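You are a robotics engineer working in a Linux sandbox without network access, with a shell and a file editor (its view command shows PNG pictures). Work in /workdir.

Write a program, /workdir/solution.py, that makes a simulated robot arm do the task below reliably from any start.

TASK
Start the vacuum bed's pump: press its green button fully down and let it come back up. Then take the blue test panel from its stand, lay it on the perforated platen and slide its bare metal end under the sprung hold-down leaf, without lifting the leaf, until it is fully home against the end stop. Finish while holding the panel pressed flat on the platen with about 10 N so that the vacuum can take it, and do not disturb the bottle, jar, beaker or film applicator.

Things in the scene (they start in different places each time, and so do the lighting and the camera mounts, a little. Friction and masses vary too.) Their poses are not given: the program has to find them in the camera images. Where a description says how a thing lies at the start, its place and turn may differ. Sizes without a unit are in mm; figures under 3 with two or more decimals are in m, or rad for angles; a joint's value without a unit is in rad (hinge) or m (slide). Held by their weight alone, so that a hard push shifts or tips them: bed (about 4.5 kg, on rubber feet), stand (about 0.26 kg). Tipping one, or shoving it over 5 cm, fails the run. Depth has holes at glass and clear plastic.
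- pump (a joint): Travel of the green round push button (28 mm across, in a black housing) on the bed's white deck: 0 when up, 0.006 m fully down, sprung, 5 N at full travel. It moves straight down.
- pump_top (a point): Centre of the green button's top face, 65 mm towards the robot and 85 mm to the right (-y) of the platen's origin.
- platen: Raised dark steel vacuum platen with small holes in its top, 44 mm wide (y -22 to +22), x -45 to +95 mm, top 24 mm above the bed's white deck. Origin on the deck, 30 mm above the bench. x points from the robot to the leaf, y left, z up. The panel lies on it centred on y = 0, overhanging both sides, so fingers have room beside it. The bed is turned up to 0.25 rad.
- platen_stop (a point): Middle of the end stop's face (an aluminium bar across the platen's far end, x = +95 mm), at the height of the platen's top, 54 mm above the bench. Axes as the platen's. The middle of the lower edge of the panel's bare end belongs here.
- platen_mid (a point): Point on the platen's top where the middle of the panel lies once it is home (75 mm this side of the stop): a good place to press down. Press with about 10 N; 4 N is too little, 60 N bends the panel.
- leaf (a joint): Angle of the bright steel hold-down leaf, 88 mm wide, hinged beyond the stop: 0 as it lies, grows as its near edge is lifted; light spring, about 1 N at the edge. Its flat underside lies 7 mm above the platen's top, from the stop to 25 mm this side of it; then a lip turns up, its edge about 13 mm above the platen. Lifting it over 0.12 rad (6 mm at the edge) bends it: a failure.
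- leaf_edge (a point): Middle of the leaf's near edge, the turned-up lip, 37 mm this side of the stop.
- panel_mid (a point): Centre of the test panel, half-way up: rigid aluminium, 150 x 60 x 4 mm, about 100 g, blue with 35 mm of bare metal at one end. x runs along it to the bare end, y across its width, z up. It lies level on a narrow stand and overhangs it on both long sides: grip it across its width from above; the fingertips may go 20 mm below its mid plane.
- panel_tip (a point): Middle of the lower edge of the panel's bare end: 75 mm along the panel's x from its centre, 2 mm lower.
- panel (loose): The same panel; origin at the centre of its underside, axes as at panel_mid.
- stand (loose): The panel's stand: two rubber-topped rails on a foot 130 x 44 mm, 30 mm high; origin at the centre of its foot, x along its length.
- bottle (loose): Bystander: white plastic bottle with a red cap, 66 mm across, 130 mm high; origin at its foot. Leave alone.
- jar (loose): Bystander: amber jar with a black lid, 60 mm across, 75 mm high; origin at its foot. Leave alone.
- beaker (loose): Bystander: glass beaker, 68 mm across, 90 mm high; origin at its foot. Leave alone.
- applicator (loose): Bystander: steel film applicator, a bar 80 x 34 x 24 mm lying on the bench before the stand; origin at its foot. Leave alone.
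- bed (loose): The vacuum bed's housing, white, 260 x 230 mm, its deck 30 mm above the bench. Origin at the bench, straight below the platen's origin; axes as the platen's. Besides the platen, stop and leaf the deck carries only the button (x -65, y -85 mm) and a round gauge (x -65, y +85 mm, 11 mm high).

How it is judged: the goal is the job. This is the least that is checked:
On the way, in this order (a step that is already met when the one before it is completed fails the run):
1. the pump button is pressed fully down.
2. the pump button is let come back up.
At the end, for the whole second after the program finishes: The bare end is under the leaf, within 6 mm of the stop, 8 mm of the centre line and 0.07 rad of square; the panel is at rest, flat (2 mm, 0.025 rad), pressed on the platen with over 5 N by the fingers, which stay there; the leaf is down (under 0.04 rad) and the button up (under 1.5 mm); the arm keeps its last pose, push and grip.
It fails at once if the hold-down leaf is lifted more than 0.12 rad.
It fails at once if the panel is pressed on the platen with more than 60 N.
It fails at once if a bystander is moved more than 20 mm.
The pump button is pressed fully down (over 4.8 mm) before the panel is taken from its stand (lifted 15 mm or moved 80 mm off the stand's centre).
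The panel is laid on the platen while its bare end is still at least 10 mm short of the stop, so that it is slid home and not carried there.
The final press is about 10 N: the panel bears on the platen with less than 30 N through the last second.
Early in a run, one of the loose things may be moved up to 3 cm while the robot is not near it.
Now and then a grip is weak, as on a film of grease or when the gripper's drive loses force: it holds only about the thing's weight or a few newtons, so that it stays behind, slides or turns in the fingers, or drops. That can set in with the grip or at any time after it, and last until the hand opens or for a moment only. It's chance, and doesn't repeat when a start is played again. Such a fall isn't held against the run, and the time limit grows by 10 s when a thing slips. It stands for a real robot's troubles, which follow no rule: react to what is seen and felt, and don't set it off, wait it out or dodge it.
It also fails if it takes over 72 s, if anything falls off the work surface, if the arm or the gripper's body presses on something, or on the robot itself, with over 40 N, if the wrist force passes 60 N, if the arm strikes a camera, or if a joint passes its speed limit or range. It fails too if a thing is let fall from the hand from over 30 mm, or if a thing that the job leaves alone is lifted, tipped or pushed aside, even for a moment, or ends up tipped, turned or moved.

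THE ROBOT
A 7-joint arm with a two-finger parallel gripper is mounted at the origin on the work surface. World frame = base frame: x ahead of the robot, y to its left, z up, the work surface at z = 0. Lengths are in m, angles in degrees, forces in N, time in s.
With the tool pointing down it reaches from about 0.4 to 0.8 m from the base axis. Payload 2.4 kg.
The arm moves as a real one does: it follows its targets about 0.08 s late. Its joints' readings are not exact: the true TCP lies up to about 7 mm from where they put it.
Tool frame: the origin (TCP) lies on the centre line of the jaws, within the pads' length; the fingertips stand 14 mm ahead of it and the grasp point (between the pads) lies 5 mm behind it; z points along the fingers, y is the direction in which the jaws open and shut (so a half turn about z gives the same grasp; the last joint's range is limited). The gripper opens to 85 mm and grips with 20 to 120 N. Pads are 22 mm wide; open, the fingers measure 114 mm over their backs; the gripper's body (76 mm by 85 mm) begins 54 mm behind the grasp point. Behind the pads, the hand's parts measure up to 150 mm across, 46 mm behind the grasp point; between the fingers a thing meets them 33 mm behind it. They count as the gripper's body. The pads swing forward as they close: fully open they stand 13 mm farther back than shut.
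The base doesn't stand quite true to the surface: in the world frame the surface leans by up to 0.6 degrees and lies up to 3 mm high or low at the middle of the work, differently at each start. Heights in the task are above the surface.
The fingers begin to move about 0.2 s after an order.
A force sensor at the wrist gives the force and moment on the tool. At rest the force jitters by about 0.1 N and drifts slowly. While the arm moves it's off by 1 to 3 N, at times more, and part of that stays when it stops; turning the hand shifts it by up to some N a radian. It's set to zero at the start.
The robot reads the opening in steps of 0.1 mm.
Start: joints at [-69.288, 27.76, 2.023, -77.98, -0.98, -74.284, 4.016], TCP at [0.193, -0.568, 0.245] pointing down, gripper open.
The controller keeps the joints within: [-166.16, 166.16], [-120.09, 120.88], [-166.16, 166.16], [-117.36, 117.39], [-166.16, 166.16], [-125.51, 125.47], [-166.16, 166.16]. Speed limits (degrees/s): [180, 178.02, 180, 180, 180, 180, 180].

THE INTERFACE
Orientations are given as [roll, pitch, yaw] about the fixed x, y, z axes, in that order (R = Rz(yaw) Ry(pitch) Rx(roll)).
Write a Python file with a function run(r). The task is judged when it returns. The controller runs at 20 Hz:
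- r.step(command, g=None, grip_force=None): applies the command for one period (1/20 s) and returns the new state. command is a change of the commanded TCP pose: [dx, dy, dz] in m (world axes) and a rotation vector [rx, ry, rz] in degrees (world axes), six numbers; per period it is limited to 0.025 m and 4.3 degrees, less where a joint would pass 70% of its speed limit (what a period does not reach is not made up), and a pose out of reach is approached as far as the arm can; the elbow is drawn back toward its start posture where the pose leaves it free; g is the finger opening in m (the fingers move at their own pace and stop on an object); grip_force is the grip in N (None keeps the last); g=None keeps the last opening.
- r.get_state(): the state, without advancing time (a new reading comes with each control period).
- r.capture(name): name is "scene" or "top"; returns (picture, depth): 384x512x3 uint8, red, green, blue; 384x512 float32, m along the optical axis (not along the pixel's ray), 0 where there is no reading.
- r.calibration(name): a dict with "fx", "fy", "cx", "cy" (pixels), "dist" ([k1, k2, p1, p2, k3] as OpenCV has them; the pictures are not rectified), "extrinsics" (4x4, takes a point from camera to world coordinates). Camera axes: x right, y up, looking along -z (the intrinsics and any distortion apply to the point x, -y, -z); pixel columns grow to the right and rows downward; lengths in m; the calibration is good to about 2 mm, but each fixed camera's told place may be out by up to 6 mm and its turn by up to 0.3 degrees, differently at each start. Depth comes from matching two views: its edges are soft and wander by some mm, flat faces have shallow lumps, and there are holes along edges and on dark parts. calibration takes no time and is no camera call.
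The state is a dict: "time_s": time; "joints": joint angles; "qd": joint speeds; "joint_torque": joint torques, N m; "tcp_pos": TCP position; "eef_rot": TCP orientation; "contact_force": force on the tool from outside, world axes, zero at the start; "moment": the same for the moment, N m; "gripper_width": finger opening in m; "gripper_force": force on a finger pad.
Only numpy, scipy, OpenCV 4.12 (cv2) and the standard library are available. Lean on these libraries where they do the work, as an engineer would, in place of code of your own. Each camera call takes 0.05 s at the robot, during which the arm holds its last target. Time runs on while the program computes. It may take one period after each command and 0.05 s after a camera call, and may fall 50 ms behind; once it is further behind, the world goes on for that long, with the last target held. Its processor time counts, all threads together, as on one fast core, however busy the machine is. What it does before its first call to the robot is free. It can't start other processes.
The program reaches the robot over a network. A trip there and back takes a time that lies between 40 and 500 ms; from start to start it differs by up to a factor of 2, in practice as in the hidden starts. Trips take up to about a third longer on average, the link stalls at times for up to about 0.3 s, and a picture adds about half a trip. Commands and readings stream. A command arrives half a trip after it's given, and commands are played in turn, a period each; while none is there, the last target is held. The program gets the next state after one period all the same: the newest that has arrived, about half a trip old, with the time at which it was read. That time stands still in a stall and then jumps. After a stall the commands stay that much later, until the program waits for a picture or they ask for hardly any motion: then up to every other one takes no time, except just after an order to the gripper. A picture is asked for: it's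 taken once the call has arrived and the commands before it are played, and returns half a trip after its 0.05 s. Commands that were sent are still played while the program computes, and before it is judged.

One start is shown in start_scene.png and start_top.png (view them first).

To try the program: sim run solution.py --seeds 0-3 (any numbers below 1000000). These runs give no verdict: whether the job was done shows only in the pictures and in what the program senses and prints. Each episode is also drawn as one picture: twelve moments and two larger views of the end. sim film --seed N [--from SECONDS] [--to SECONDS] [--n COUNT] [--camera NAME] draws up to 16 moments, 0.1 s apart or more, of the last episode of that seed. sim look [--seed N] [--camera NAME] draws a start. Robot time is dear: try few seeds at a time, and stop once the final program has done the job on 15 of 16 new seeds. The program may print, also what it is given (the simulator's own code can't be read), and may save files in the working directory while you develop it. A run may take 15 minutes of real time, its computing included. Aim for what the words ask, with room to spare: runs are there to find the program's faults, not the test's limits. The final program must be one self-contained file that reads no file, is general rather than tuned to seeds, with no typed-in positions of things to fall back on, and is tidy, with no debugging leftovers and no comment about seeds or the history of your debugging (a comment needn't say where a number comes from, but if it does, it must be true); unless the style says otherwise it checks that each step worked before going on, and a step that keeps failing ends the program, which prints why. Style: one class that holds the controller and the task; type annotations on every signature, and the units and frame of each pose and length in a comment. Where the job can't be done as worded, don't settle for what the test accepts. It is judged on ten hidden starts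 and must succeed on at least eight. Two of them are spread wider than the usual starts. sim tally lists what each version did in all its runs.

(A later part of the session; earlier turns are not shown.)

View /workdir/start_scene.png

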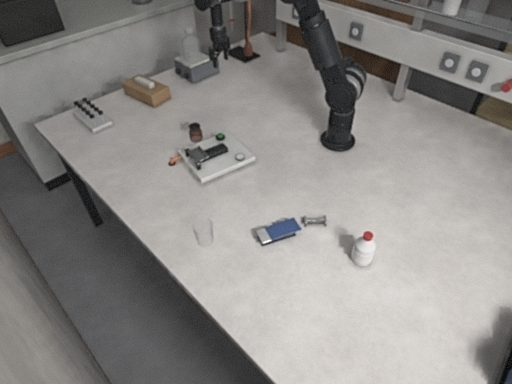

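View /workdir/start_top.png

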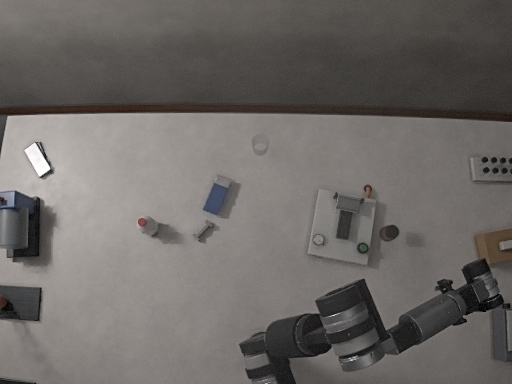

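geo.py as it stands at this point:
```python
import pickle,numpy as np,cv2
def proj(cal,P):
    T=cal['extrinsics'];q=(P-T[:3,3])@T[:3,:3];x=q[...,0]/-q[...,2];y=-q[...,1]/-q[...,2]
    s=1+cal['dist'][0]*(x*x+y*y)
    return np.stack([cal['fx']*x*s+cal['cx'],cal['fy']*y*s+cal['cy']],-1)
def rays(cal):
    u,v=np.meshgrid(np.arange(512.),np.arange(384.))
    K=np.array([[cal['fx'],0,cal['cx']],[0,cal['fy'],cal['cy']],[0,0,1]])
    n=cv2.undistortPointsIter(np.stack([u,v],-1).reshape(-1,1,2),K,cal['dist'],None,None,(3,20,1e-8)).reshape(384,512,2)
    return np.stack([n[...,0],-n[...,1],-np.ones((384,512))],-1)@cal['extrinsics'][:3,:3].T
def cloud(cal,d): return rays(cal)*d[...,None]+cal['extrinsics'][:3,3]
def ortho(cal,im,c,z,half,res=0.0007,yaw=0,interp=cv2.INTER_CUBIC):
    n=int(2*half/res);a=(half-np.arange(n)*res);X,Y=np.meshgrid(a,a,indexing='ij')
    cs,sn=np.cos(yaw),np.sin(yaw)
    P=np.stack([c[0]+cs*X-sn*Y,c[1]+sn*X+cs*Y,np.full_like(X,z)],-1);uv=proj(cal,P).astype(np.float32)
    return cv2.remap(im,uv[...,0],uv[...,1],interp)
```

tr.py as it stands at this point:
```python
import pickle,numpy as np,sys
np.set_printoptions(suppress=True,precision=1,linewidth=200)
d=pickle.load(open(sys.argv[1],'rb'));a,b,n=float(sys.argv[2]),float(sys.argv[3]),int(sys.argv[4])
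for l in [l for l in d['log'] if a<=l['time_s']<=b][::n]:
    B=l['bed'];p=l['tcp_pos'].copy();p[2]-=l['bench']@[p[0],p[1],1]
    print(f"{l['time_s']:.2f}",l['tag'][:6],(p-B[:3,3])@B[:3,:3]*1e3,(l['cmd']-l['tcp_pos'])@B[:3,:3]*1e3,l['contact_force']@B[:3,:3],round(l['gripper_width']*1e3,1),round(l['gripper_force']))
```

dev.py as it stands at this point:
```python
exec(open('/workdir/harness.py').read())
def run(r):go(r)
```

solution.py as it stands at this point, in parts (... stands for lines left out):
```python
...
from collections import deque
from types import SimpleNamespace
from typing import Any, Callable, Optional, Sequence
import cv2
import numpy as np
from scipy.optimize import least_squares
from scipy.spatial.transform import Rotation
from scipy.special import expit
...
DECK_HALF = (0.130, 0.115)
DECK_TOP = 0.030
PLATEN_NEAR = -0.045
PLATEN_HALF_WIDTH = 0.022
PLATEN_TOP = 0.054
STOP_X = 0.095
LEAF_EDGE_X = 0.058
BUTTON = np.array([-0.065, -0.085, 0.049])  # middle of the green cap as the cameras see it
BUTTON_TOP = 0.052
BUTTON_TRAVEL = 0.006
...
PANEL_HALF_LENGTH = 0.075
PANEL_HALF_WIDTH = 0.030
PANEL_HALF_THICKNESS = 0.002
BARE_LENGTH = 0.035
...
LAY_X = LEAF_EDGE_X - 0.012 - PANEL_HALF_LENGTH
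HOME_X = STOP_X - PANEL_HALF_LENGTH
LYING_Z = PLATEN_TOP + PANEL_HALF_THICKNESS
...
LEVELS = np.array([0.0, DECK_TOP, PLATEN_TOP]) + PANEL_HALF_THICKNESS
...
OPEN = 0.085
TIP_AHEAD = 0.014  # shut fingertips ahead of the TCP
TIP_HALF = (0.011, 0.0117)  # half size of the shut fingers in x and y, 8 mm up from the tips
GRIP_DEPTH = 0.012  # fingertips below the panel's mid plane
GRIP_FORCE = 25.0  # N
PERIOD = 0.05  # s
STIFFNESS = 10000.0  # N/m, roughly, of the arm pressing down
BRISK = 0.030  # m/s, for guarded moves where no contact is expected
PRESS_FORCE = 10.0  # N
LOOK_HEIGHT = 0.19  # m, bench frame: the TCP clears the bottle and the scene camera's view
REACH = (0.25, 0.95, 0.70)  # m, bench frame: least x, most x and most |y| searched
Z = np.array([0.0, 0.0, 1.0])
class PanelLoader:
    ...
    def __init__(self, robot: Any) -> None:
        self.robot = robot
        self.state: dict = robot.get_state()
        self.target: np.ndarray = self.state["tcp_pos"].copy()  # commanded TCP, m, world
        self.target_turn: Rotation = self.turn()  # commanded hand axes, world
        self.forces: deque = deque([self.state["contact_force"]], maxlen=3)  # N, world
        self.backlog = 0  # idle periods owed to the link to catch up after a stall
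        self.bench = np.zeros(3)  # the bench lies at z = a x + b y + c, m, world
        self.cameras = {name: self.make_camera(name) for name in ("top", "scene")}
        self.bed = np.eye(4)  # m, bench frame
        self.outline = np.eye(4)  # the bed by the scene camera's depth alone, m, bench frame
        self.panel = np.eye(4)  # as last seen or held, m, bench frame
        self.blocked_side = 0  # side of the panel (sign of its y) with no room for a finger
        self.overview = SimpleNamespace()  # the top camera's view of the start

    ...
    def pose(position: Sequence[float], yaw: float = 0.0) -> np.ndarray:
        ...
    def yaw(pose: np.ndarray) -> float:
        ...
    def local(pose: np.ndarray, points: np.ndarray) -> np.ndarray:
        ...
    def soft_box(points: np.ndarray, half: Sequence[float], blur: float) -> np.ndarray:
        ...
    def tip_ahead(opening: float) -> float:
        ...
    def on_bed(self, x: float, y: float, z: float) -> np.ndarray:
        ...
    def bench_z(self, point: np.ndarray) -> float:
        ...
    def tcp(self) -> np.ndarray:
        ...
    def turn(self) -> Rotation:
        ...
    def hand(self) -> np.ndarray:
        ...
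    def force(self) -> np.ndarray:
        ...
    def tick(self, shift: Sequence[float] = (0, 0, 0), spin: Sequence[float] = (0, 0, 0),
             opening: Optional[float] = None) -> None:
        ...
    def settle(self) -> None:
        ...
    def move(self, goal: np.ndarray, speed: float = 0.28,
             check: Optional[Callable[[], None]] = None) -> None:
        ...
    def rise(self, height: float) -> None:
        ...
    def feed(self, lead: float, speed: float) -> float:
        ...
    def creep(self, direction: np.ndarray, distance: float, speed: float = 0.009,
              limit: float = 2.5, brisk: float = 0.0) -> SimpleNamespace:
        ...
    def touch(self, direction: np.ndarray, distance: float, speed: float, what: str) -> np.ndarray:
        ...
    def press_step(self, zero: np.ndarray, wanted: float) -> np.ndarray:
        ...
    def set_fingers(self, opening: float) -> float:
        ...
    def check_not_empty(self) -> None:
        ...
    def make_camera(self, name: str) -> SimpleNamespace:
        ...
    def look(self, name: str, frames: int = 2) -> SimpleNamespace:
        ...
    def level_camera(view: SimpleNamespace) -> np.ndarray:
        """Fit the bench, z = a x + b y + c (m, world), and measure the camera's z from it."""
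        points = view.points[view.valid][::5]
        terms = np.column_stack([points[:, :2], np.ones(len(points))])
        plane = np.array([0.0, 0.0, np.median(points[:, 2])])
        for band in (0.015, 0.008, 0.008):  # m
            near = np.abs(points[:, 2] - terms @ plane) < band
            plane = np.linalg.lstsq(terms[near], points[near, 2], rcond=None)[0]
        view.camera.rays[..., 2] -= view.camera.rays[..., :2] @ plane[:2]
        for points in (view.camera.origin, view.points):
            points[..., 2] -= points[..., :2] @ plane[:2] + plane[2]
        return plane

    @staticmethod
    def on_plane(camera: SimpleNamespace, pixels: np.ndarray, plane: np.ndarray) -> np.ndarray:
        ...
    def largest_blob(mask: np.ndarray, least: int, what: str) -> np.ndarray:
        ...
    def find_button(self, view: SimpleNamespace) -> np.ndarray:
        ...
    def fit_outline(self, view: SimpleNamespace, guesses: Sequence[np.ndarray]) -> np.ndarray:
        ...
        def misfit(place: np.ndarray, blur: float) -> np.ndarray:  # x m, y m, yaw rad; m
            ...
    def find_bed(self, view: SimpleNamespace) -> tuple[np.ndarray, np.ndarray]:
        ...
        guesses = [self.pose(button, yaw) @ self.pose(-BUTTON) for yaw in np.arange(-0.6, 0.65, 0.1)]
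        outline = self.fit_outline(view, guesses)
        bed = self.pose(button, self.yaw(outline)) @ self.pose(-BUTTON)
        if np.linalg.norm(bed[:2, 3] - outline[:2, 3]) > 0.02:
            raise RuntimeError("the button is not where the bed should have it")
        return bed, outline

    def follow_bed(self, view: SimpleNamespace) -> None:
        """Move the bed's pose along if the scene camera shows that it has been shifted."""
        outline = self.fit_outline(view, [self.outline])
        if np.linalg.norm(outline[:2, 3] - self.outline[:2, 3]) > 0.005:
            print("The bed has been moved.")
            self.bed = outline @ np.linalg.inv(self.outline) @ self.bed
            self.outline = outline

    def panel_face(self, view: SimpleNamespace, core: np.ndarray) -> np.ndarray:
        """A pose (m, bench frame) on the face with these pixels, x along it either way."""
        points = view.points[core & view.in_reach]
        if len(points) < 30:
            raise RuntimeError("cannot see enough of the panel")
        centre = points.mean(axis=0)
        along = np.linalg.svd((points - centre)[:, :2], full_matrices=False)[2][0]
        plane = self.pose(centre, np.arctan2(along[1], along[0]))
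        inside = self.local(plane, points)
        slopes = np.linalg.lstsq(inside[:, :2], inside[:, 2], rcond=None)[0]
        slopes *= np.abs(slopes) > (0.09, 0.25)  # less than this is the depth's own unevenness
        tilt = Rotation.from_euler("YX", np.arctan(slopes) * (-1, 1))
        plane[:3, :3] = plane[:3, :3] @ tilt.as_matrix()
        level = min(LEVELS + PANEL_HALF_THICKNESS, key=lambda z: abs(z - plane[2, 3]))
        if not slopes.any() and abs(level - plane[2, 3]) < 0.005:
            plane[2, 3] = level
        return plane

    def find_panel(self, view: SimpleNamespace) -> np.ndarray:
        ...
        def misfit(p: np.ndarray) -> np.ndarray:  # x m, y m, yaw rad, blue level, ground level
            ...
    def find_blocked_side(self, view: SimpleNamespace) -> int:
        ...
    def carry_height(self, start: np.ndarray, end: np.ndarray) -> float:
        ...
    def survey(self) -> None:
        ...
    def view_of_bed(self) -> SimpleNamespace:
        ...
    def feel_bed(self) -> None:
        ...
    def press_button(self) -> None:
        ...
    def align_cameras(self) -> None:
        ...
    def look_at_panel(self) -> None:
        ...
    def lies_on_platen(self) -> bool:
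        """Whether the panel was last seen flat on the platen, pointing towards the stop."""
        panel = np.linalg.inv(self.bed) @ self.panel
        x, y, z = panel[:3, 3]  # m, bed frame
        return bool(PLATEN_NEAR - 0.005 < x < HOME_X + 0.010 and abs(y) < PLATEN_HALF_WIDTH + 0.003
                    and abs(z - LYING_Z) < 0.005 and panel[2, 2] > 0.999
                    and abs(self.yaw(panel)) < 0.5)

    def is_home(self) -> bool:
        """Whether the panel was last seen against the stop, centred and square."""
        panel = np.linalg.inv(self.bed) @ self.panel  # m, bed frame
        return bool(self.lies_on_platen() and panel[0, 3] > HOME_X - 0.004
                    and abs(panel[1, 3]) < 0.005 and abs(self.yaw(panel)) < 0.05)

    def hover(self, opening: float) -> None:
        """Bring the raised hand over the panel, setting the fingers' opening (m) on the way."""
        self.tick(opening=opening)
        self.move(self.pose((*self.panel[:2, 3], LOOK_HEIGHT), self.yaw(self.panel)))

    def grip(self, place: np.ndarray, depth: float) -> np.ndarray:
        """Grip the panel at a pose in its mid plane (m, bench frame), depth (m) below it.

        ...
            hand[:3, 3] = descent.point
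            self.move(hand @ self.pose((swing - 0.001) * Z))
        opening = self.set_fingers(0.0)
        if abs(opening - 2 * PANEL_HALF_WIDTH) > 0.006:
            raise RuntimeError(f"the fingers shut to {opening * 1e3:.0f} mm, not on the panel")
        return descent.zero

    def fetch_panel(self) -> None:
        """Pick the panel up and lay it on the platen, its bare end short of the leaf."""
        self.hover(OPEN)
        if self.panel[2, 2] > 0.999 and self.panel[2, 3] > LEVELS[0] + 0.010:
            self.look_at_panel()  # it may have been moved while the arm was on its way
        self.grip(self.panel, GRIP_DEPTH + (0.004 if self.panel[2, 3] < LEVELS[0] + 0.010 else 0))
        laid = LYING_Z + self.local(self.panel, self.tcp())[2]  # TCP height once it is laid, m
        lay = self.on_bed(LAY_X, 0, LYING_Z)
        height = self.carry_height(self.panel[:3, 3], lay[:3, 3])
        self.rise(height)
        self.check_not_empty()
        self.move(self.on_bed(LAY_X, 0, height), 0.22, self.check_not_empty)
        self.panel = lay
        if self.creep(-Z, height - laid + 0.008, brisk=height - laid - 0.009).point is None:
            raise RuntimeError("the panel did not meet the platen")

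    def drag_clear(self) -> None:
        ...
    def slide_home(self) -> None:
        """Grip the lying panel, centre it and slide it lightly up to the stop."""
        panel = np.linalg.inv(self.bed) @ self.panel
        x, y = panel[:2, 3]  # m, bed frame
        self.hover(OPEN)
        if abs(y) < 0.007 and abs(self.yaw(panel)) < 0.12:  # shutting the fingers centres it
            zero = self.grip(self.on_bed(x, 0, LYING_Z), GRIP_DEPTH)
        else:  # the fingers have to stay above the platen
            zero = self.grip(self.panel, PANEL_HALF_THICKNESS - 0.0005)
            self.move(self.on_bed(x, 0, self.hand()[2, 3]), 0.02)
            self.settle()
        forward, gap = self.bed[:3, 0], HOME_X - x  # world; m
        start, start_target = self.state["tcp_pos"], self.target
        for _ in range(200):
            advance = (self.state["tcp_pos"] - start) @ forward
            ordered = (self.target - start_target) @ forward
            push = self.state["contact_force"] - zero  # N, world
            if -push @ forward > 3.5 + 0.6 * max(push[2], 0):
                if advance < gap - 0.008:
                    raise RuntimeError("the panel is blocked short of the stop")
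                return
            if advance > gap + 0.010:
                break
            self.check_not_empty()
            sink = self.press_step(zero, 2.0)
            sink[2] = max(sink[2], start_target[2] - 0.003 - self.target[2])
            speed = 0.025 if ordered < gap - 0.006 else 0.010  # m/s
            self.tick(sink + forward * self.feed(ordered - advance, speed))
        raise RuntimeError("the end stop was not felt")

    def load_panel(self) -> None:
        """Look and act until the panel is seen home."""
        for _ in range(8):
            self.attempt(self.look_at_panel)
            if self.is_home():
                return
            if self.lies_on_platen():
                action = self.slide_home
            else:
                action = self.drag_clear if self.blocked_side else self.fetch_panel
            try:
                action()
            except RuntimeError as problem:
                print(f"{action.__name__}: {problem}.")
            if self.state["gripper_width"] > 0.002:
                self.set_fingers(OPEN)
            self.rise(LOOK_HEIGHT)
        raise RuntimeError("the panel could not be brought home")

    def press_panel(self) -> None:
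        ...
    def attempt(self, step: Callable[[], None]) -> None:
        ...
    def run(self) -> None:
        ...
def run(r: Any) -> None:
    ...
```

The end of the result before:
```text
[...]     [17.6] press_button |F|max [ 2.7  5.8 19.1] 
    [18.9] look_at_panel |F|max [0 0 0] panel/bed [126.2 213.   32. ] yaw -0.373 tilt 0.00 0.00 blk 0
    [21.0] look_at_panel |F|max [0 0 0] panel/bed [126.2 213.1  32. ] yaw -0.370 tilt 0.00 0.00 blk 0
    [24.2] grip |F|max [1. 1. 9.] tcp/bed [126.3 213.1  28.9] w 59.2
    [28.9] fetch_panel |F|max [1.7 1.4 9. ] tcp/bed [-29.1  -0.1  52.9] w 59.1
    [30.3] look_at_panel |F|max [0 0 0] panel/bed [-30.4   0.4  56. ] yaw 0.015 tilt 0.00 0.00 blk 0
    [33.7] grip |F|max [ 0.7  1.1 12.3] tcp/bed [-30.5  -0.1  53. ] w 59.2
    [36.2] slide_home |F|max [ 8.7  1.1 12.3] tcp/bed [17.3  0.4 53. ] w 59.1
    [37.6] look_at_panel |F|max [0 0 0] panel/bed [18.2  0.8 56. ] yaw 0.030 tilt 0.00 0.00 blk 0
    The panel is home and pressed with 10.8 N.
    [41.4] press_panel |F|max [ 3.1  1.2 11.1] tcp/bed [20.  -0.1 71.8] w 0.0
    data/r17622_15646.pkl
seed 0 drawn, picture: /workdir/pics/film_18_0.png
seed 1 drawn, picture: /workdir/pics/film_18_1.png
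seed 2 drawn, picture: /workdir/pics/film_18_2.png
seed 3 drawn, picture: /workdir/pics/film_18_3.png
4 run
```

```bash
cd /workdir; cat > rp.py <<'E'
import pickle,numpy as np,cv2,sys
import solution as S
from geo import proj
np.set_printoptions(suppress=True,precision=1,linewidth=200)
class R:
    def __init__(s,d):s.d=d;s.i=0
    def get_state(s):return s.d['log'][0]
    def calibration(s,n):return s.d['cal'][n]
    def capture(s,n):p=s.d['pics'][s.i];s.i+=1;assert p[2]==n;return p[3]
def load(f):
    d=pickle.load(open(f,'rb'));r=R(d);L=S.PanelLoader(r);L.survey();return d,r,L
def rect(L,v,pose,z,half=.13,res=.0005):
    from scipy.interpolate import griddata
    m=np.linalg.norm(v.points[...,:2]-pose[:2,3],axis=-1)<.3;m=cv2.dilate(np.uint8(m),np.ones((15,15)))>0
    q=L.local(pose,L.on_plane(v.camera,m,L.pose((0,0,z))))[:,:2];vv,uu=np.nonzero(m)
    A=lambda q:np.stack([q[...,0]**i*q[...,1]**j for i in range(5) for j in range(5-i)],-1)
    c=np.linalg.lstsq(A(q),np.c_[uu,vv],rcond=None)[0];a=half-np.arange(int(2*half/res))*res
    uv=(A(np.stack(np.meshgrid(a,a,indexing='ij'),-1))@c).astype(np.float32)
    im=cv2.remap(v.rgb,uv[...,0],uv[...,1],cv2.INTER_CUBIC).clip(0,255).astype(np.uint8)[...,::-1].copy()
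    px=lambda x,y:(int((half-y)/res),int((half-x)/res))
    return im,px
if __name__=='__main__':
  rows=[]
  for f in sys.argv[1:]:
    d,r,L=load(f);ms=[m for m in d['marks'] if m[1]=='look_at_panel'];row=[]
    for m,z in((ms[0],.054),(ms[3],.058)):
        L.bed=m[2];L.cameras['scene'].origin=m[4]['scene'];idx=[i for i,p in enumerate(d['pics']) if p[0]==m[0] and p[1]=='look_at_panel'];r.i=idx[0];v=L.look('scene')
        im,px=rect(L,v,L.bed,z,res=.0006)
        if z==.054:cv2.rectangle(im,px(-.045,.022),px(.095,-.022),(0,0,255));cv2.circle(im,px(-.065,-.085),23,(0,0,255))
        else:cv2.rectangle(im,px(-.055,.03),px(.095,-.03),(0,0,255))
        row.append(im)
    rows.append(np.vstack(row))
  cv2.imwrite('t.png',np.hstack(rows))
E
python3 rp.py data/r17630* data/r17685* data/r17628* data/r17622*; python3 tr.py data/r17630* 25.4 32 2
```

View /workdir/t.png

```text
25.40 grip [  73.4 -294.9   29.4] [ 0.1  0.1 -0.4] [-1.5 -1.3  0.1] 73.9 0
25.50 grip [  73.6 -295.2   29.4] [-0.1  0.3 -0.5] [-0.3 -0.8  1.6] 59.8 2
25.60 grip [  73.7 -295.2   29.5] [-0.2  0.3 -0.6] [-2.4 -0.2  9.1] 59.1 25
25.70 fetch_ [  73.7 -295.1   29.5] [-0.2  0.3  0.4] [-3.2 -0.9  9.6] 59.1 26
25.80 fetch_ [  73.7 -295.1   29.7] [-0.2  0.3  7.8] [-1.6 -1.6  1.3] 59.1 27
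25.90 fetch_ [  72.1 -295.    33.2] [ 1.4  0.2 17.6] [-1.1 -2.5 -1. ] 58.3 8
26.00 fetch_ [  71.1 -295.    45. ] [ 2.4  0.2 22. ] [-2.2 -1.6 -1.8] 54.6 27
26.10 fetch_ [  72.6 -295.    62.5] [ 0.9  0.2 19.8] [-1.2 -1.5 -0.2] 54.6 27
26.20 fetch_ [  73.5 -295.    79.6] [-0.   0.2 13.5] [-1.8 -1.7 -1.4] 54.6 27
26.30 fetch_ [  73.9 -295.1   92.4] [-0.4  0.2  4.6] [-1.4 -1.1 -0.7] 54.6 27
26.40 fetch_ [  74.1 -294.9   98.3] [-0.8  3.4 -1.3] [-1.2 -1.5 -0.3] 54.6 27
26.50 fetch_ [  74.  -293.8   98.6] [-1.4 12.2 -1.5] [-1.5 -2.1 -0.6] 54.6 27
26.60 fetch_ [  73.4 -285.8   97.8] [-2.3 20.2 -0.6] [-1.8 -1.9 -0.4] 54.6 27
26.70 fetch_ [  71.6 -271.1   97. ] [-3.3 26.8  0.2] [-1.8 -1.5 -1.4] 54.6 27
26.80 fetch_ [  69.3 -251.    96.9] [-5.3 32.3  0.3] [-2.1 -2.1 -0.8] 54.6 27
26.90 fetch_ [  65.5 -226.4   97. ] [-7.8 36.2  0.3] [-1.8 -1.5 -1.6] 54.6 27
26.92 fetch_ [  64.7 -221.9   97. ] [-15.3  61.9   0.5] [-1.5 -1.  -1.4] 54.6 27
26.92 fetch_ [  64.7 -221.9   97. ] [-25.5  92.2   0.7] [-1.5 -1.  -1.4] 54.6 27
27.20 fetch_ [  57.5 -188.2   97.4] [-29.9  87.7   0.3] [-1.4 -3.2 -0.9] 54.6 27
27.30 fetch_ [  53.2 -174.1   97.4] [-38.1 100.4   0.5] [-0.3 -3.1 -2.1] 54.6 27
27.40 fetch_ [  43.2 -141.9   97.2] [-40.5  91.8   0.6] [-1.5 -1.  -0.7] 54.6 27
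27.50 fetch_ [  31.7 -110.5   97.3] [-40.4  79.8   0.4] [-1.3  0.2  0.2] 54.6 27
27.60 fetch_ [ 19.4 -82.5  97.4] [-37.6  66.7   0.2] [-1.6 -0.3 -0.5] 54.6 27
27.70 fetch_ [  6.9 -57.7  97.4] [-31.9  51.9   0.1] [-1.6 -0.4 -1.3] 54.6 27
27.80 fetch_ [ -5.  -36.8  97.5] [-23.6  36.1  -0.1] [-1.2  0.5 -1. ] 54.6 27
27.90 fetch_ [-15.1 -20.4  97.5] [-13.9  20.4  -0.3] [-0.7 -0.8 -1.2] 54.6 27
28.00 fetch_ [-22.8  -8.8  97.5] [-6.2  8.8 -0.4] [-1.4 -0.1 -0.9] 54.6 27
28.10 fetch_ [-27.3  -2.2  97.5] [-1.7  2.2 -0.5] [-1.3 -0.2 -0.9] 54.6 27
28.20 fetch_ [-28.6  -0.6  97.5] [-0.4  0.6 -0.5] [-1.5 -0.5 -1.2] 54.6 27
28.30 fetch_ [-28.6  -0.7  97.6] [-0.4  0.7 -0.6] [-1.3 -0.8 -1. ] 54.6 27
28.40 fetch_ [-28.7  -0.8  97.6] [-0.3  0.8 -2.1] [-1.3 -0.7 -1. ] 54.6 27
28.42 fetch_ [-28.7  -0.9  97.7] [-0.3  0.9 -5.1] [-1.5 -0.7 -0.9] 54.6 27
28.42 fetch_ [-28.7  -0.9  97.7] [-0.3  0.9 -5.1] [-1.5 -0.7 -0.9] 54.6 27
28.70 fetch_ [-28.8  -0.1  97.4] [-0.2  0.1 -4.9] [-1.1 -0.6 -0.8] 54.6 27
28.80 fetch_ [-28.6   0.1  96.6] [-0.4 -0.1 -4.1] [-1.2 -0.8 -0.6] 54.6 27
28.90 fetch_ [-28.9  -0.   94.1] [-0.1  0.  -1.6] [-1.3 -0.9 -1.2] 54.6 27
29.00 fetch_ [-29.1  -0.1  93.3] [ 0.1  0.1 -0.8] [-1.1 -0.7 -0.9] 54.6 27
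29.10 fetch_ [-29.   -0.1  93.3] [ 0.   0.1 -2.3] [-1.3 -0.7 -0.9] 54.6 27
29.20 fetch_ [-28.9  -0.1  93.2] [-0.1  0.1 -5.2] [-1.2 -0.8 -0.9] 54.6 27
29.30 fetch_ [-28.9  -0.   93.2] [-0.1  0.  -8.2] [-1.3 -0.7 -0.9] 54.6 27
29.40 fetch_ [-29.1  -0.1  93. ] [ 0.1  0.1 -8.5] [-1.4 -0.9 -0.9] 54.6 27
29.50 fetch_ [-28.7   0.1  91.5] [-0.3 -0.1 -7.5] [-1.5 -0.3 -0.6] 54.6 27
29.60 fetch_ [-29.   -0.   88.1] [-0.   0.  -6.8] [-1.7 -0.5 -1.4] 54.6 27
29.70 fetch_ [-29.3  -0.2  85.2] [ 0.3  0.2 -6.8] [-1.1 -0.6 -1.7] 54.6 27
29.80 fetch_ [-29.2  -0.2  84.6] [ 0.2  0.2 -8.6] [-1.4 -0.5 -0.8] 54.6 27
29.90 fetch_ [-28.8   0.   84.3] [-0.2 -0.  -8.4] [-1.2 -0.4 -1. ] 54.6 27
30.00 fetch_ [-28.8   0.1  81.7] [-0.2 -0.1 -7.1] [-1.3 -0.6 -1.2] 54.6 27
30.10 fetch_ [-29.1  -0.1  78.3] [ 0.1  0.1 -6.7] [-1.5 -0.9 -0.8] 54.6 27
30.15 fetch_ [-29.2  -0.2  76.9] [ 0.2  0.2 -8.3] [-1.5 -0.8 -1. ] 54.6 27
30.15 fetch_ [-29.2  -0.2  76.9] [ 0.2  0.2 -8.3] [-1.5 -0.8 -1. ] 54.6 27
30.40 fetch_ [-28.8   0.1  73.4] [-0.2 -0.1 -4.8] [-1.  -0.6 -0.9] 54.6 27
30.50 fetch_ [-29.1  -0.1  70.1] [ 0.1  0.1 -1.5] [-1.2 -0.5 -1.3] 54.6 27
30.60 fetch_ [-29.4  -0.3  68.7] [ 0.4  0.3 -0.1] [-1.3 -0.8 -1.1] 54.6 27
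30.70 fetch_ [-29.2  -0.2  68.7] [ 0.2  0.2 -3. ] [-1.5 -0.7 -0.9] 54.6 27
30.80 fetch_ [-28.6   0.1  67.6] [-0.4 -0.1 -4.9] [-1.3 -0.5 -0.7] 54.6 27
30.90 fetch_ [-28.9   0.   64.4] [-0.1 -0.  -3.4] [-1.3 -0.8 -0.9] 54.6 27
31.00 fetch_ [-29.3  -0.2  61.5] [ 0.3  0.2 -1. ] [-1.4 -0.7 -1.2] 54.6 27
31.10 fetch_ [-29.2  -0.2  61.1] [ 0.2  0.2 -1.5] [-1.3 -0.7 -0.7] 54.6 27
31.20 fetch_ [-28.8  -0.   60.7] [-0.2  0.  -2. ] [-1.2 -0.7 -0. ] 54.6 27
31.30  [-28.8  -0.3  60. ] [-0.2  0.3 -1.8] [-1.6 -1.7  4.2] 54.6 28
31.40  [-28.6  -0.7  59.7] [-0.4  0.7 -1.4] [-2.  -2.6  7.2] 54.6 29
31.50  [-28.5  -0.8  59.6] [-0.5  0.8 -1.4] [-2.  -2.4  6.6] 54.6 28
31.60  [-28.6  -0.2  59.1] [-0.4  0.2 -0.8] [-1.3 -0.8  0.2] 66.4 0
31.70  [-29.    0.   58.8] [-0.  -0.  -0.5] [-1.3 -0.6  0.2] 80.0 0
31.80  [-29.    0.1  58.7] [-0.  -0.1 -0.5] [-1.3 -0.7  0.3] 85.0 0
31.90  [-29.    0.1  58.7] [ 0.  -0.1 -0.5] [-1.3 -0.6  0.1] 85.0 0
32.00  [-29.    0.1  58.7] [ 0.  -0.1  4. ] [-1.2 -0.6  0.2] 85.0 0
```

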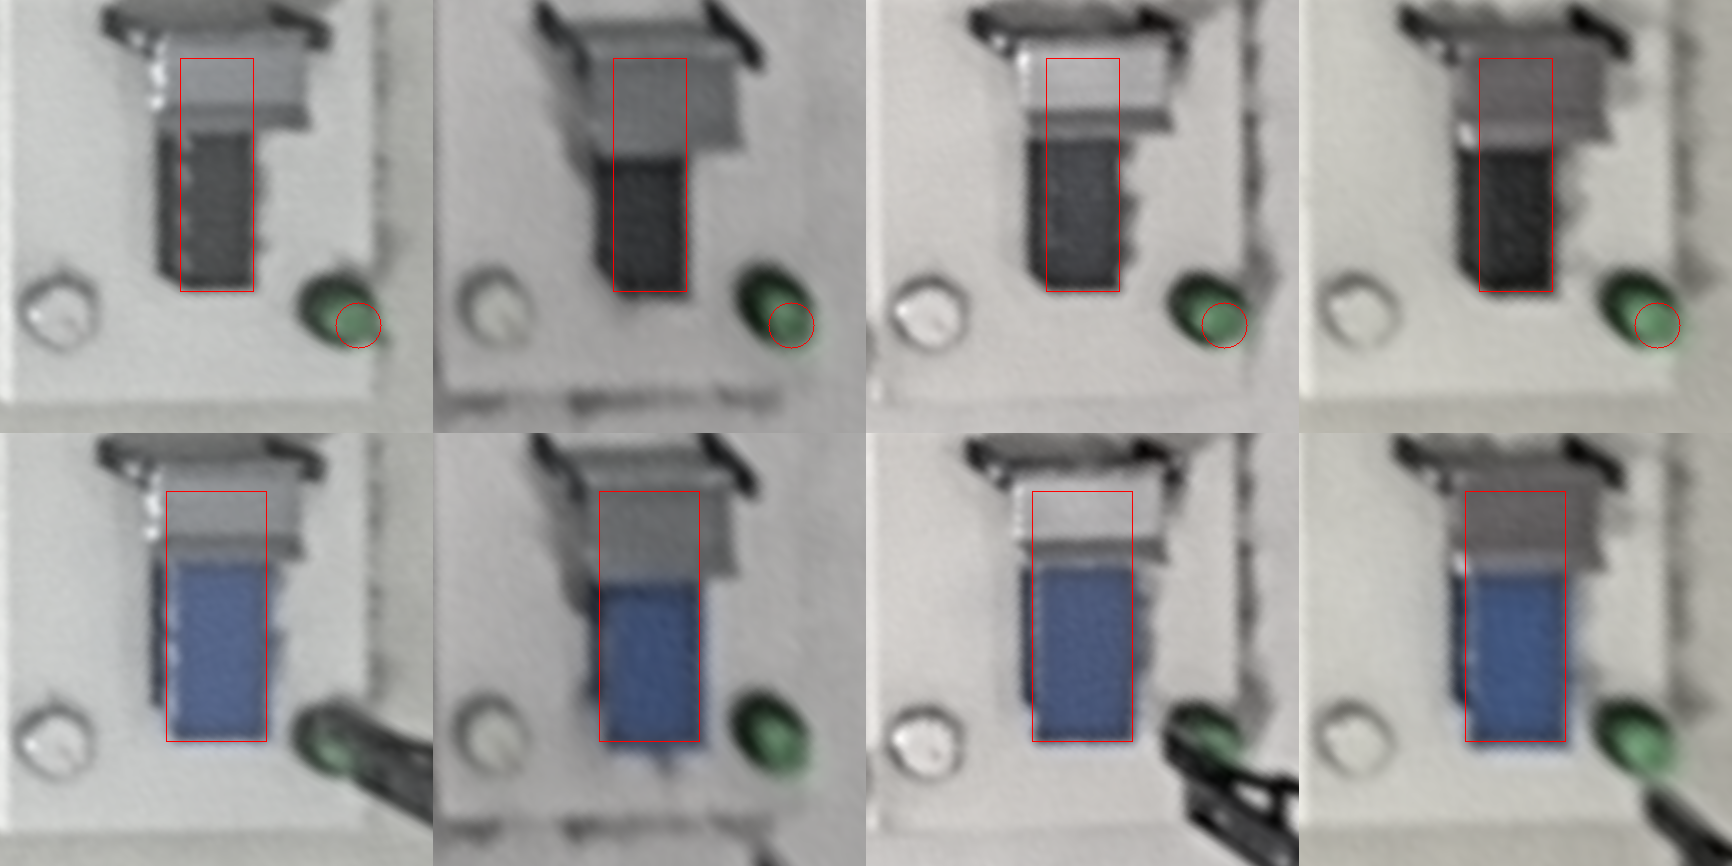

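```bash
cd /workdir; python3 - <<'E'
s=open('solution.py').read()
def rep(a,b):
    global s
    assert s.count(a)==1,a
    s=s.replace(a,b)
def between(a,b,new):
    global s
    assert s.count(a)==1 and s.count(b)==1,(a,b)
    s=s[:s.index(a)]+new+s[s.index(b):]
between("    def follow_bed(","    def panel_face(",'''    def follow_bed(self, view: SimpleNamespace) -> None:
        """Move the bed's pose along if the scene camera's view shows it to have been shifted."""
        outline = self.fit_outline(view, [self.outline])
        if np.linalg.norm(outline[:2, 3] - self.outline[:2, 3]) < 0.005:
            return
        print("The bed has been moved.")
        self.bed = outline @ np.linalg.inv(self.outline) @ self.bed
        self.outline = outline
        try:
            from_above = self.fit_outline(self.look("top", 3), [self.bed])
        except RuntimeError as problem:
            print(f"Taking the bed's turn from the scene camera: {problem}.")
            return
        if abs(self.yaw(from_above) - self.yaw(self.bed)) < 0.05:
            self.bed = self.pose(self.bed[:3, 3], self.yaw(from_above))

''')
between("    def is_home(","    def hover(",'''    def is_home(self) -> bool:
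        """Whether the panel is seen where the stop was felt, centred and square."""
        if self.stopped_at is None or not self.lies_on_platen():
            return False
        panel = np.linalg.inv(self.bed) @ self.panel  # m, bed frame
        return bool(panel[0, 3] > self.stopped_at - 0.003 and abs(panel[1, 3]) < 0.006
                    and abs(self.yaw(panel)) < 0.06)

''')
rep('''        self.blocked_side = 0 ''','''        self.stopped_at: Optional[float] = None  # panel's x as it met the stop, m, bed frame
        self.blocked_side = 0 ''')
rep('''                if advance < gap - 0.008:
                    raise RuntimeError("the panel is blocked short of the stop")
''','''                if advance < gap - 0.010:
                    raise RuntimeError("the panel is blocked short of the stop")
                self.stopped_at = x + advance
''')
rep('''                return
            if self.lies_on_platen():''','''                return
            self.stopped_at = None
            if self.lies_on_platen():''')
rep("ordered < gap - 0.006","ordered < gap - 0.008")
open('solution.py','w').write(s)
E
cat > v5.py <<'E'
from rp import *
import glob
for f in sorted(glob.glob('data/r*.pkl'))[1:]:
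    d,r,L=load(f);print(f,'top yaw',round(L.yaw(L.bed),3),'scene',round(L.yaw(L.outline),3));out=[];zs=[]
    for m in [m for m in d['marks'] if m[1]=='look_at_panel'][:5]:
        L.bed=m[2];L.panel=m[3];L.cameras['scene'].origin=m[4]['scene'];r.i=[i for i,p in enumerate(d['pics']) if p[0]==m[0] and p[1]=='look_at_panel'][0];v=L.look('scene')
        o=L.fit_outline(v,[L.bed]);out.append(np.r_[L.local(L.bed,o[:3,3])[:2]*1e3,L.yaw(o)*1e3])
        def pf(view,core,g=S.PanelLoader.panel_face):
            q=L.local(L.panel,view.points[core&view.in_reach]);c=np.linalg.lstsq(np.c_[q[:,:2]-q[:,:2].mean(0),np.ones(len(q))],q[:,2],rcond=None)[0];zs.append(np.r_[c*1e3-[0,0,2],len(q)]);return g(L,view,core)
        L.panel_face=pf;L.find_panel(v)
    print(*out);print(*zs)
E
python3 v5.py
```

```text
data/r17622_15646.pkl top yaw 0.035 scene 0.054
[ 1.  -5.7 56.9] [ 1.  -6.  55.8] [ 0.8 -6.1 54.7] [ 0.2 -5.5 44.2]
[ 61.9  16.7  -0.1 271. ] [ 58.7  -9.4  -0.3 270. ] [-14.5   2.5  -0.3 172. ] [ 28.5  46.7  -1.  163. ]
data/r17628_15644.pkl top yaw -0.21 scene -0.19
[   2.    -4.3 -199.3] [   2.6   -4.1 -195.1] [   2.5   -3.9 -199.7] [   3.1   -3.9 -196.6]
[ 10.9  -6.4  -1.  207. ] [ -2.4  25.5  -1.5 207. ] [-20.6 -38.3   0.3 289. ] [-24.  -59.4   0.3 277. ]
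data/r17630_15639.pkl top yaw -0.251 scene -0.25
[   3.6   -4.5 -253.6] [   3.2   -4.6 -246.6] [   3.2   -4.1 -250.9] [   3.2   -4.3 -256. ]
[-13.  -14.2  -1.3 185. ] [-44.3 -61.8  -0.3 181. ] [ 25.9  33.6   0.3 276. ] [  0.4 -28.6   0.6 263. ]
data/r17685_15642.pkl top yaw 0.223 scene 0.236
[ -2.8  -5.4 228.3] [ -2.7  -5.8 226.8] [ -2.3  -5.4 228.9] [ -2.5  -5.3 233.3] [ -3.   -5.5 230.3]
[ 53.1  12.   -0.2 358. ] [ 36.8  27.6   0.2 356. ] [-36.7 -73.4  -0.3 159. ] [-18.5   8.8  -1.5 146. ] [-18.7 -24.5  -2.2 146. ]
```

```bash
cd /workdir; python3 - <<'E'
s=open('solution.py').read()
a=s.index("        slopes *= np.abs");b=s.index("        return plane\n\n    def find_panel")
s=s[:a]+'''        level = min(LEVELS + PANEL_HALF_THICKNESS, key=lambda z: abs(z - centre[2]))  # m
        off_level = abs(level - centre[2])
        # Small slopes are the depth's own unevenness, the more surely at a level's height.
        slopes *= np.abs(slopes) > (0.2 if off_level < 0.004 else 0.09, 0.25)
        tilt = Rotation.from_euler("YX", np.arctan(slopes) * (-1, 1))
        plane[:3, :3] = plane[:3, :3] @ tilt.as_matrix()
        if not slopes.any() and off_level < 0.005:
            plane[2, 3] = level
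'''+s[b:]
open('solution.py','w').write(s)
E
mk(){ cat > $1 <<E
exec(open('/workdir/harness.py').read())
S={'n':None}
def hook(t,g):
    L=t.L
    if S['n'] is None and t.tag=='fetch_panel' and .05<L.state['gripper_width']<.062 and L.tcp()[2]>.08 and abs(L.local(L.bed,L.hand()[:3,3])[1])<$2:
        S['n']=0;print('harness drops the panel');return .075
    if S['n'] is not None:
        S['n']+=1
        if S['n']==4:return 0.
    return g
def run(r):go(r,hook)
E
}
mk dropA.py 0.33; mk dropB.py 0.23; mk dropC.py 0.14
sim run dropA.py --seeds 1; sim run dropB.py --seeds 5;  sim run dropC.py --seeds 6
```

```text
seed 1: ran (55.92 s, 0.05 s of it while the program computed)
  peaks (forces smoothed over 0.04 s; joint_speed as a share of its limit): {'wrist_N': 38.67, 'joint_speed': 0.36}
  printed:
    [0.0] survey |F|max [0 0 0] 
    The bed has been moved.
    [15.1] feel_bed |F|max [ 6.3  9.  18.4] bed [ 447.5 -177.6] yaw 0.22 shift [ 19.8 -20.2] dz 4.7
    [19.1] press_button |F|max [ 2.8  4.4 16.1] 
    [20.4] look_at_panel |F|max [0 0 0] panel/bed [234.7 379.7  32. ] yaw 0.021 tilt 0.00 0.00 blk 0
    harness drops the panel
    [23.2] look_at_panel |F|max [0 0 0] panel/bed [234.7 379.7  32. ] yaw 0.021 tilt 0.00 0.00 blk 0
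    [25.9] grip |F|max [ 8.4  2.4 50.7] tcp/bed [235.9 379.   45.8] w 0.0
    [25.9] fetch_panel |F|max [ 8.4  2.6 50.7] tcp/bed [235.9 379.   45.8] w 0.0
    fetch_panel: the arm did not reach its target.
    [26.8] look_at_panel |F|max [0 0 0] panel/bed [236.9 379.5  32. ] yaw 0.031 tilt 0.00 0.00 blk 0
    [27.3] look_at_panel |F|max [0 0 0] panel/bed [236.9 379.5  32. ] yaw 0.030 tilt 0.00 0.00 blk 0
    [29.9] grip |F|max [1.  2.2 1.7] tcp/bed [235.6 379.7  38.6] w 85.0
    [29.9] fetch_panel |F|max [1.  2.2 1.7] tcp/bed [235.6 379.7  38.6] w 85.0
    fetch_panel: the arm did not reach its target.
    [31.3] look_at_panel |F|max [0 0 0] panel/bed [236.9 379.5  32. ] yaw 0.030 tilt 0.00 0.00 blk 0
    [31.8] look_at_panel |F|max [0 0 0] panel/bed [236.9 379.5  32. ] yaw 0.029 tilt 0.00 0.00 blk 0
    [35.0] grip |F|max [0.9 3.5 7.9] tcp/bed [237.  379.7  28.9] w 59.1
    [40.7] fetch_panel |F|max [1.2 3.5 7.9] tcp/bed [-29.    0.1  54.8] w 59.1
    [42.2] look_at_panel |F|max [0 0 0] panel/bed [-30.   -0.4  56. ] yaw 0.033 tilt 0.00 0.00 blk 0
    [45.5] grip |F|max [ 0.6  2.3 10.8] tcp/bed [-30.    0.1  52.8] w 59.2
    [48.0] slide_home |F|max [ 7.5  2.3 10.8] tcp/bed [16.2  0.2 52.8] w 59.1
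    [49.4] look_at_panel |F|max [0 0 0] panel/bed [16.6 -0.7 56. ] yaw 0.031 tilt 0.00 0.00 blk 0
    The panel is home and pressed with 10.1 N.
    [54.6] press_panel |F|max [ 3.2  3.6 14.2] tcp/bed [20.2  0.1 71.9] w 0.0
    data/r17900_22060.pkl
seed 1 drawn, picture: /workdir/pics/film_19_1.png
1 run
seed 5: stopped at 22.33 s: the force at the wrist passed 60 N (22.33 s, 0.06 s of it while the program computed)
  peaks (forces smoothed over 0.04 s; joint_speed as a share of its limit): {'wrist_N': 65.16, 'joint_speed': 0.26}
  printed:
    [0.0] survey |F|max [0 0 0] 
    [13.2] feel_bed |F|max [ 8.   6.8 19. ] bed [ 480.5 -260.8] yaw -0.12 shift [-0.   3.6] dz -1.4
    [17.3] press_button |F|max [ 3.2  4.  19.3] 
    [18.6] look_at_panel |F|max [0 0 0] panel/bed [-13.7 411.7  32. ] yaw -0.008 tilt 0.00 0.00 blk 0
    harness drops the panel
    [21.1] look_at_panel |F|max [0 0 0] panel/bed [-14.  411.6  32. ] yaw -0.010 tilt 0.00 0.00 blk 0
    [22.3] grip |F|max [0.7 1.1 1.5] tcp/bed [-14.5 410.8  50.3] w 0.0
    [22.3] fetch_panel |F|max [1.1 2.1 1.5] tcp/bed [-14.5 410.8  50.3] w 0.0
seed 5 drawn, picture: /workdir/pics/film_20_5.png
1 run
seed 6: ran (57.24 s, 0.17 s of it while the program computed)
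  peaks (forces smoothed over 0.04 s; joint_speed as a share of its limit): {'wrist_N': 47.41, 'joint_speed': 0.32}
  printed:
    [0.0] survey |F|max [0 0 0] 
    The bed has been moved.
    [16.4] feel_bed |F|max [10.1  6.  14. ] bed [509. 264.] yaw -0.05 shift [17.7  2.3] dz -6.0
    [20.8] press_button |F|max [ 4.9  2.6 17.8] 
    [22.1] look_at_panel |F|max [0 0 0] panel/bed [  55.4 -397.4   32. ] yaw 0.255 tilt 0.00 0.00 blk 0
    harness drops the panel
    [24.5] look_at_panel |F|max [0 0 0] panel/bed [  55.1 -397.5   32. ] yaw 0.256 tilt 0.00 0.00 blk 0
    [27.3] grip |F|max [12.7  7.6 73.6] tcp/bed [  56.6 -398.1   46.4] w 0.0
    [27.3] fetch_panel |F|max [12.7  7.6 73.6] tcp/bed [  56.6 -398.1   46.4] w 0.0
    fetch_panel: the arm did not reach its target.
    [28.2] look_at_panel |F|max [0 0 0] panel/bed [  56.9 -398.3   32. ] yaw 0.260 tilt 0.00 0.00 blk 0
    [28.7] look_at_panel |F|max [0 0 0] panel/bed [  56.9 -398.3   32. ] yaw 0.261 tilt 0.00 0.00 blk 0
    [31.4] grip |F|max [1.6 1.2 1.5] tcp/bed [  55.5 -398.1   38.6] w 85.0
    [31.4] fetch_panel |F|max [1.6 1.2 1.5] tcp/bed [  55.5 -398.1   38.6] w 85.0
    fetch_panel: the arm did not reach its target.
    [32.9] look_at_panel |F|max [0 0 0] panel/bed [  56.9 -398.3   32. ] yaw 0.262 tilt 0.00 0.00 blk 0
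    [33.5] look_at_panel |F|max [0 0 0] panel/bed [  57.  -398.3   32. ] yaw 0.260 tilt 0.00 0.00 blk 0
    [37.0] grip |F|max [1.7 4.6 9.2] tcp/bed [  57.1 -398.2   28.9] w 59.2
    [42.2] fetch_panel |F|max [2.3 4.6 9.2] tcp/bed [-29.   -0.   54.6] w 59.1
    [43.6] look_at_panel |F|max [0 0 0] panel/bed [-25.9  -1.5  56. ] yaw -0.007 tilt 0.00 0.00 blk 0
    [47.5] grip |F|max [1.6 0.8 9.1] tcp/bed [-26.1   0.2  52.9] w 59.2
    [50.2] slide_home |F|max [8.9 0.8 9.1] tcp/bed [21.  -0.  52.8] w 59.1
    [51.7] look_at_panel |F|max [0 0 0] panel/bed [22.4 -1.5 56. ] yaw -0.001 tilt 0.00 0.00 blk 0
    The panel is home and pressed with 9.4 N.
    [55.8] press_panel |F|max [3.6 1.1 9.5] tcp/bed [20.   0.1 71.8] w 0.0
    data/r18026_25122.pkl
seed 6 drawn, picture: /workdir/pics/film_21_6.png
1 run
```

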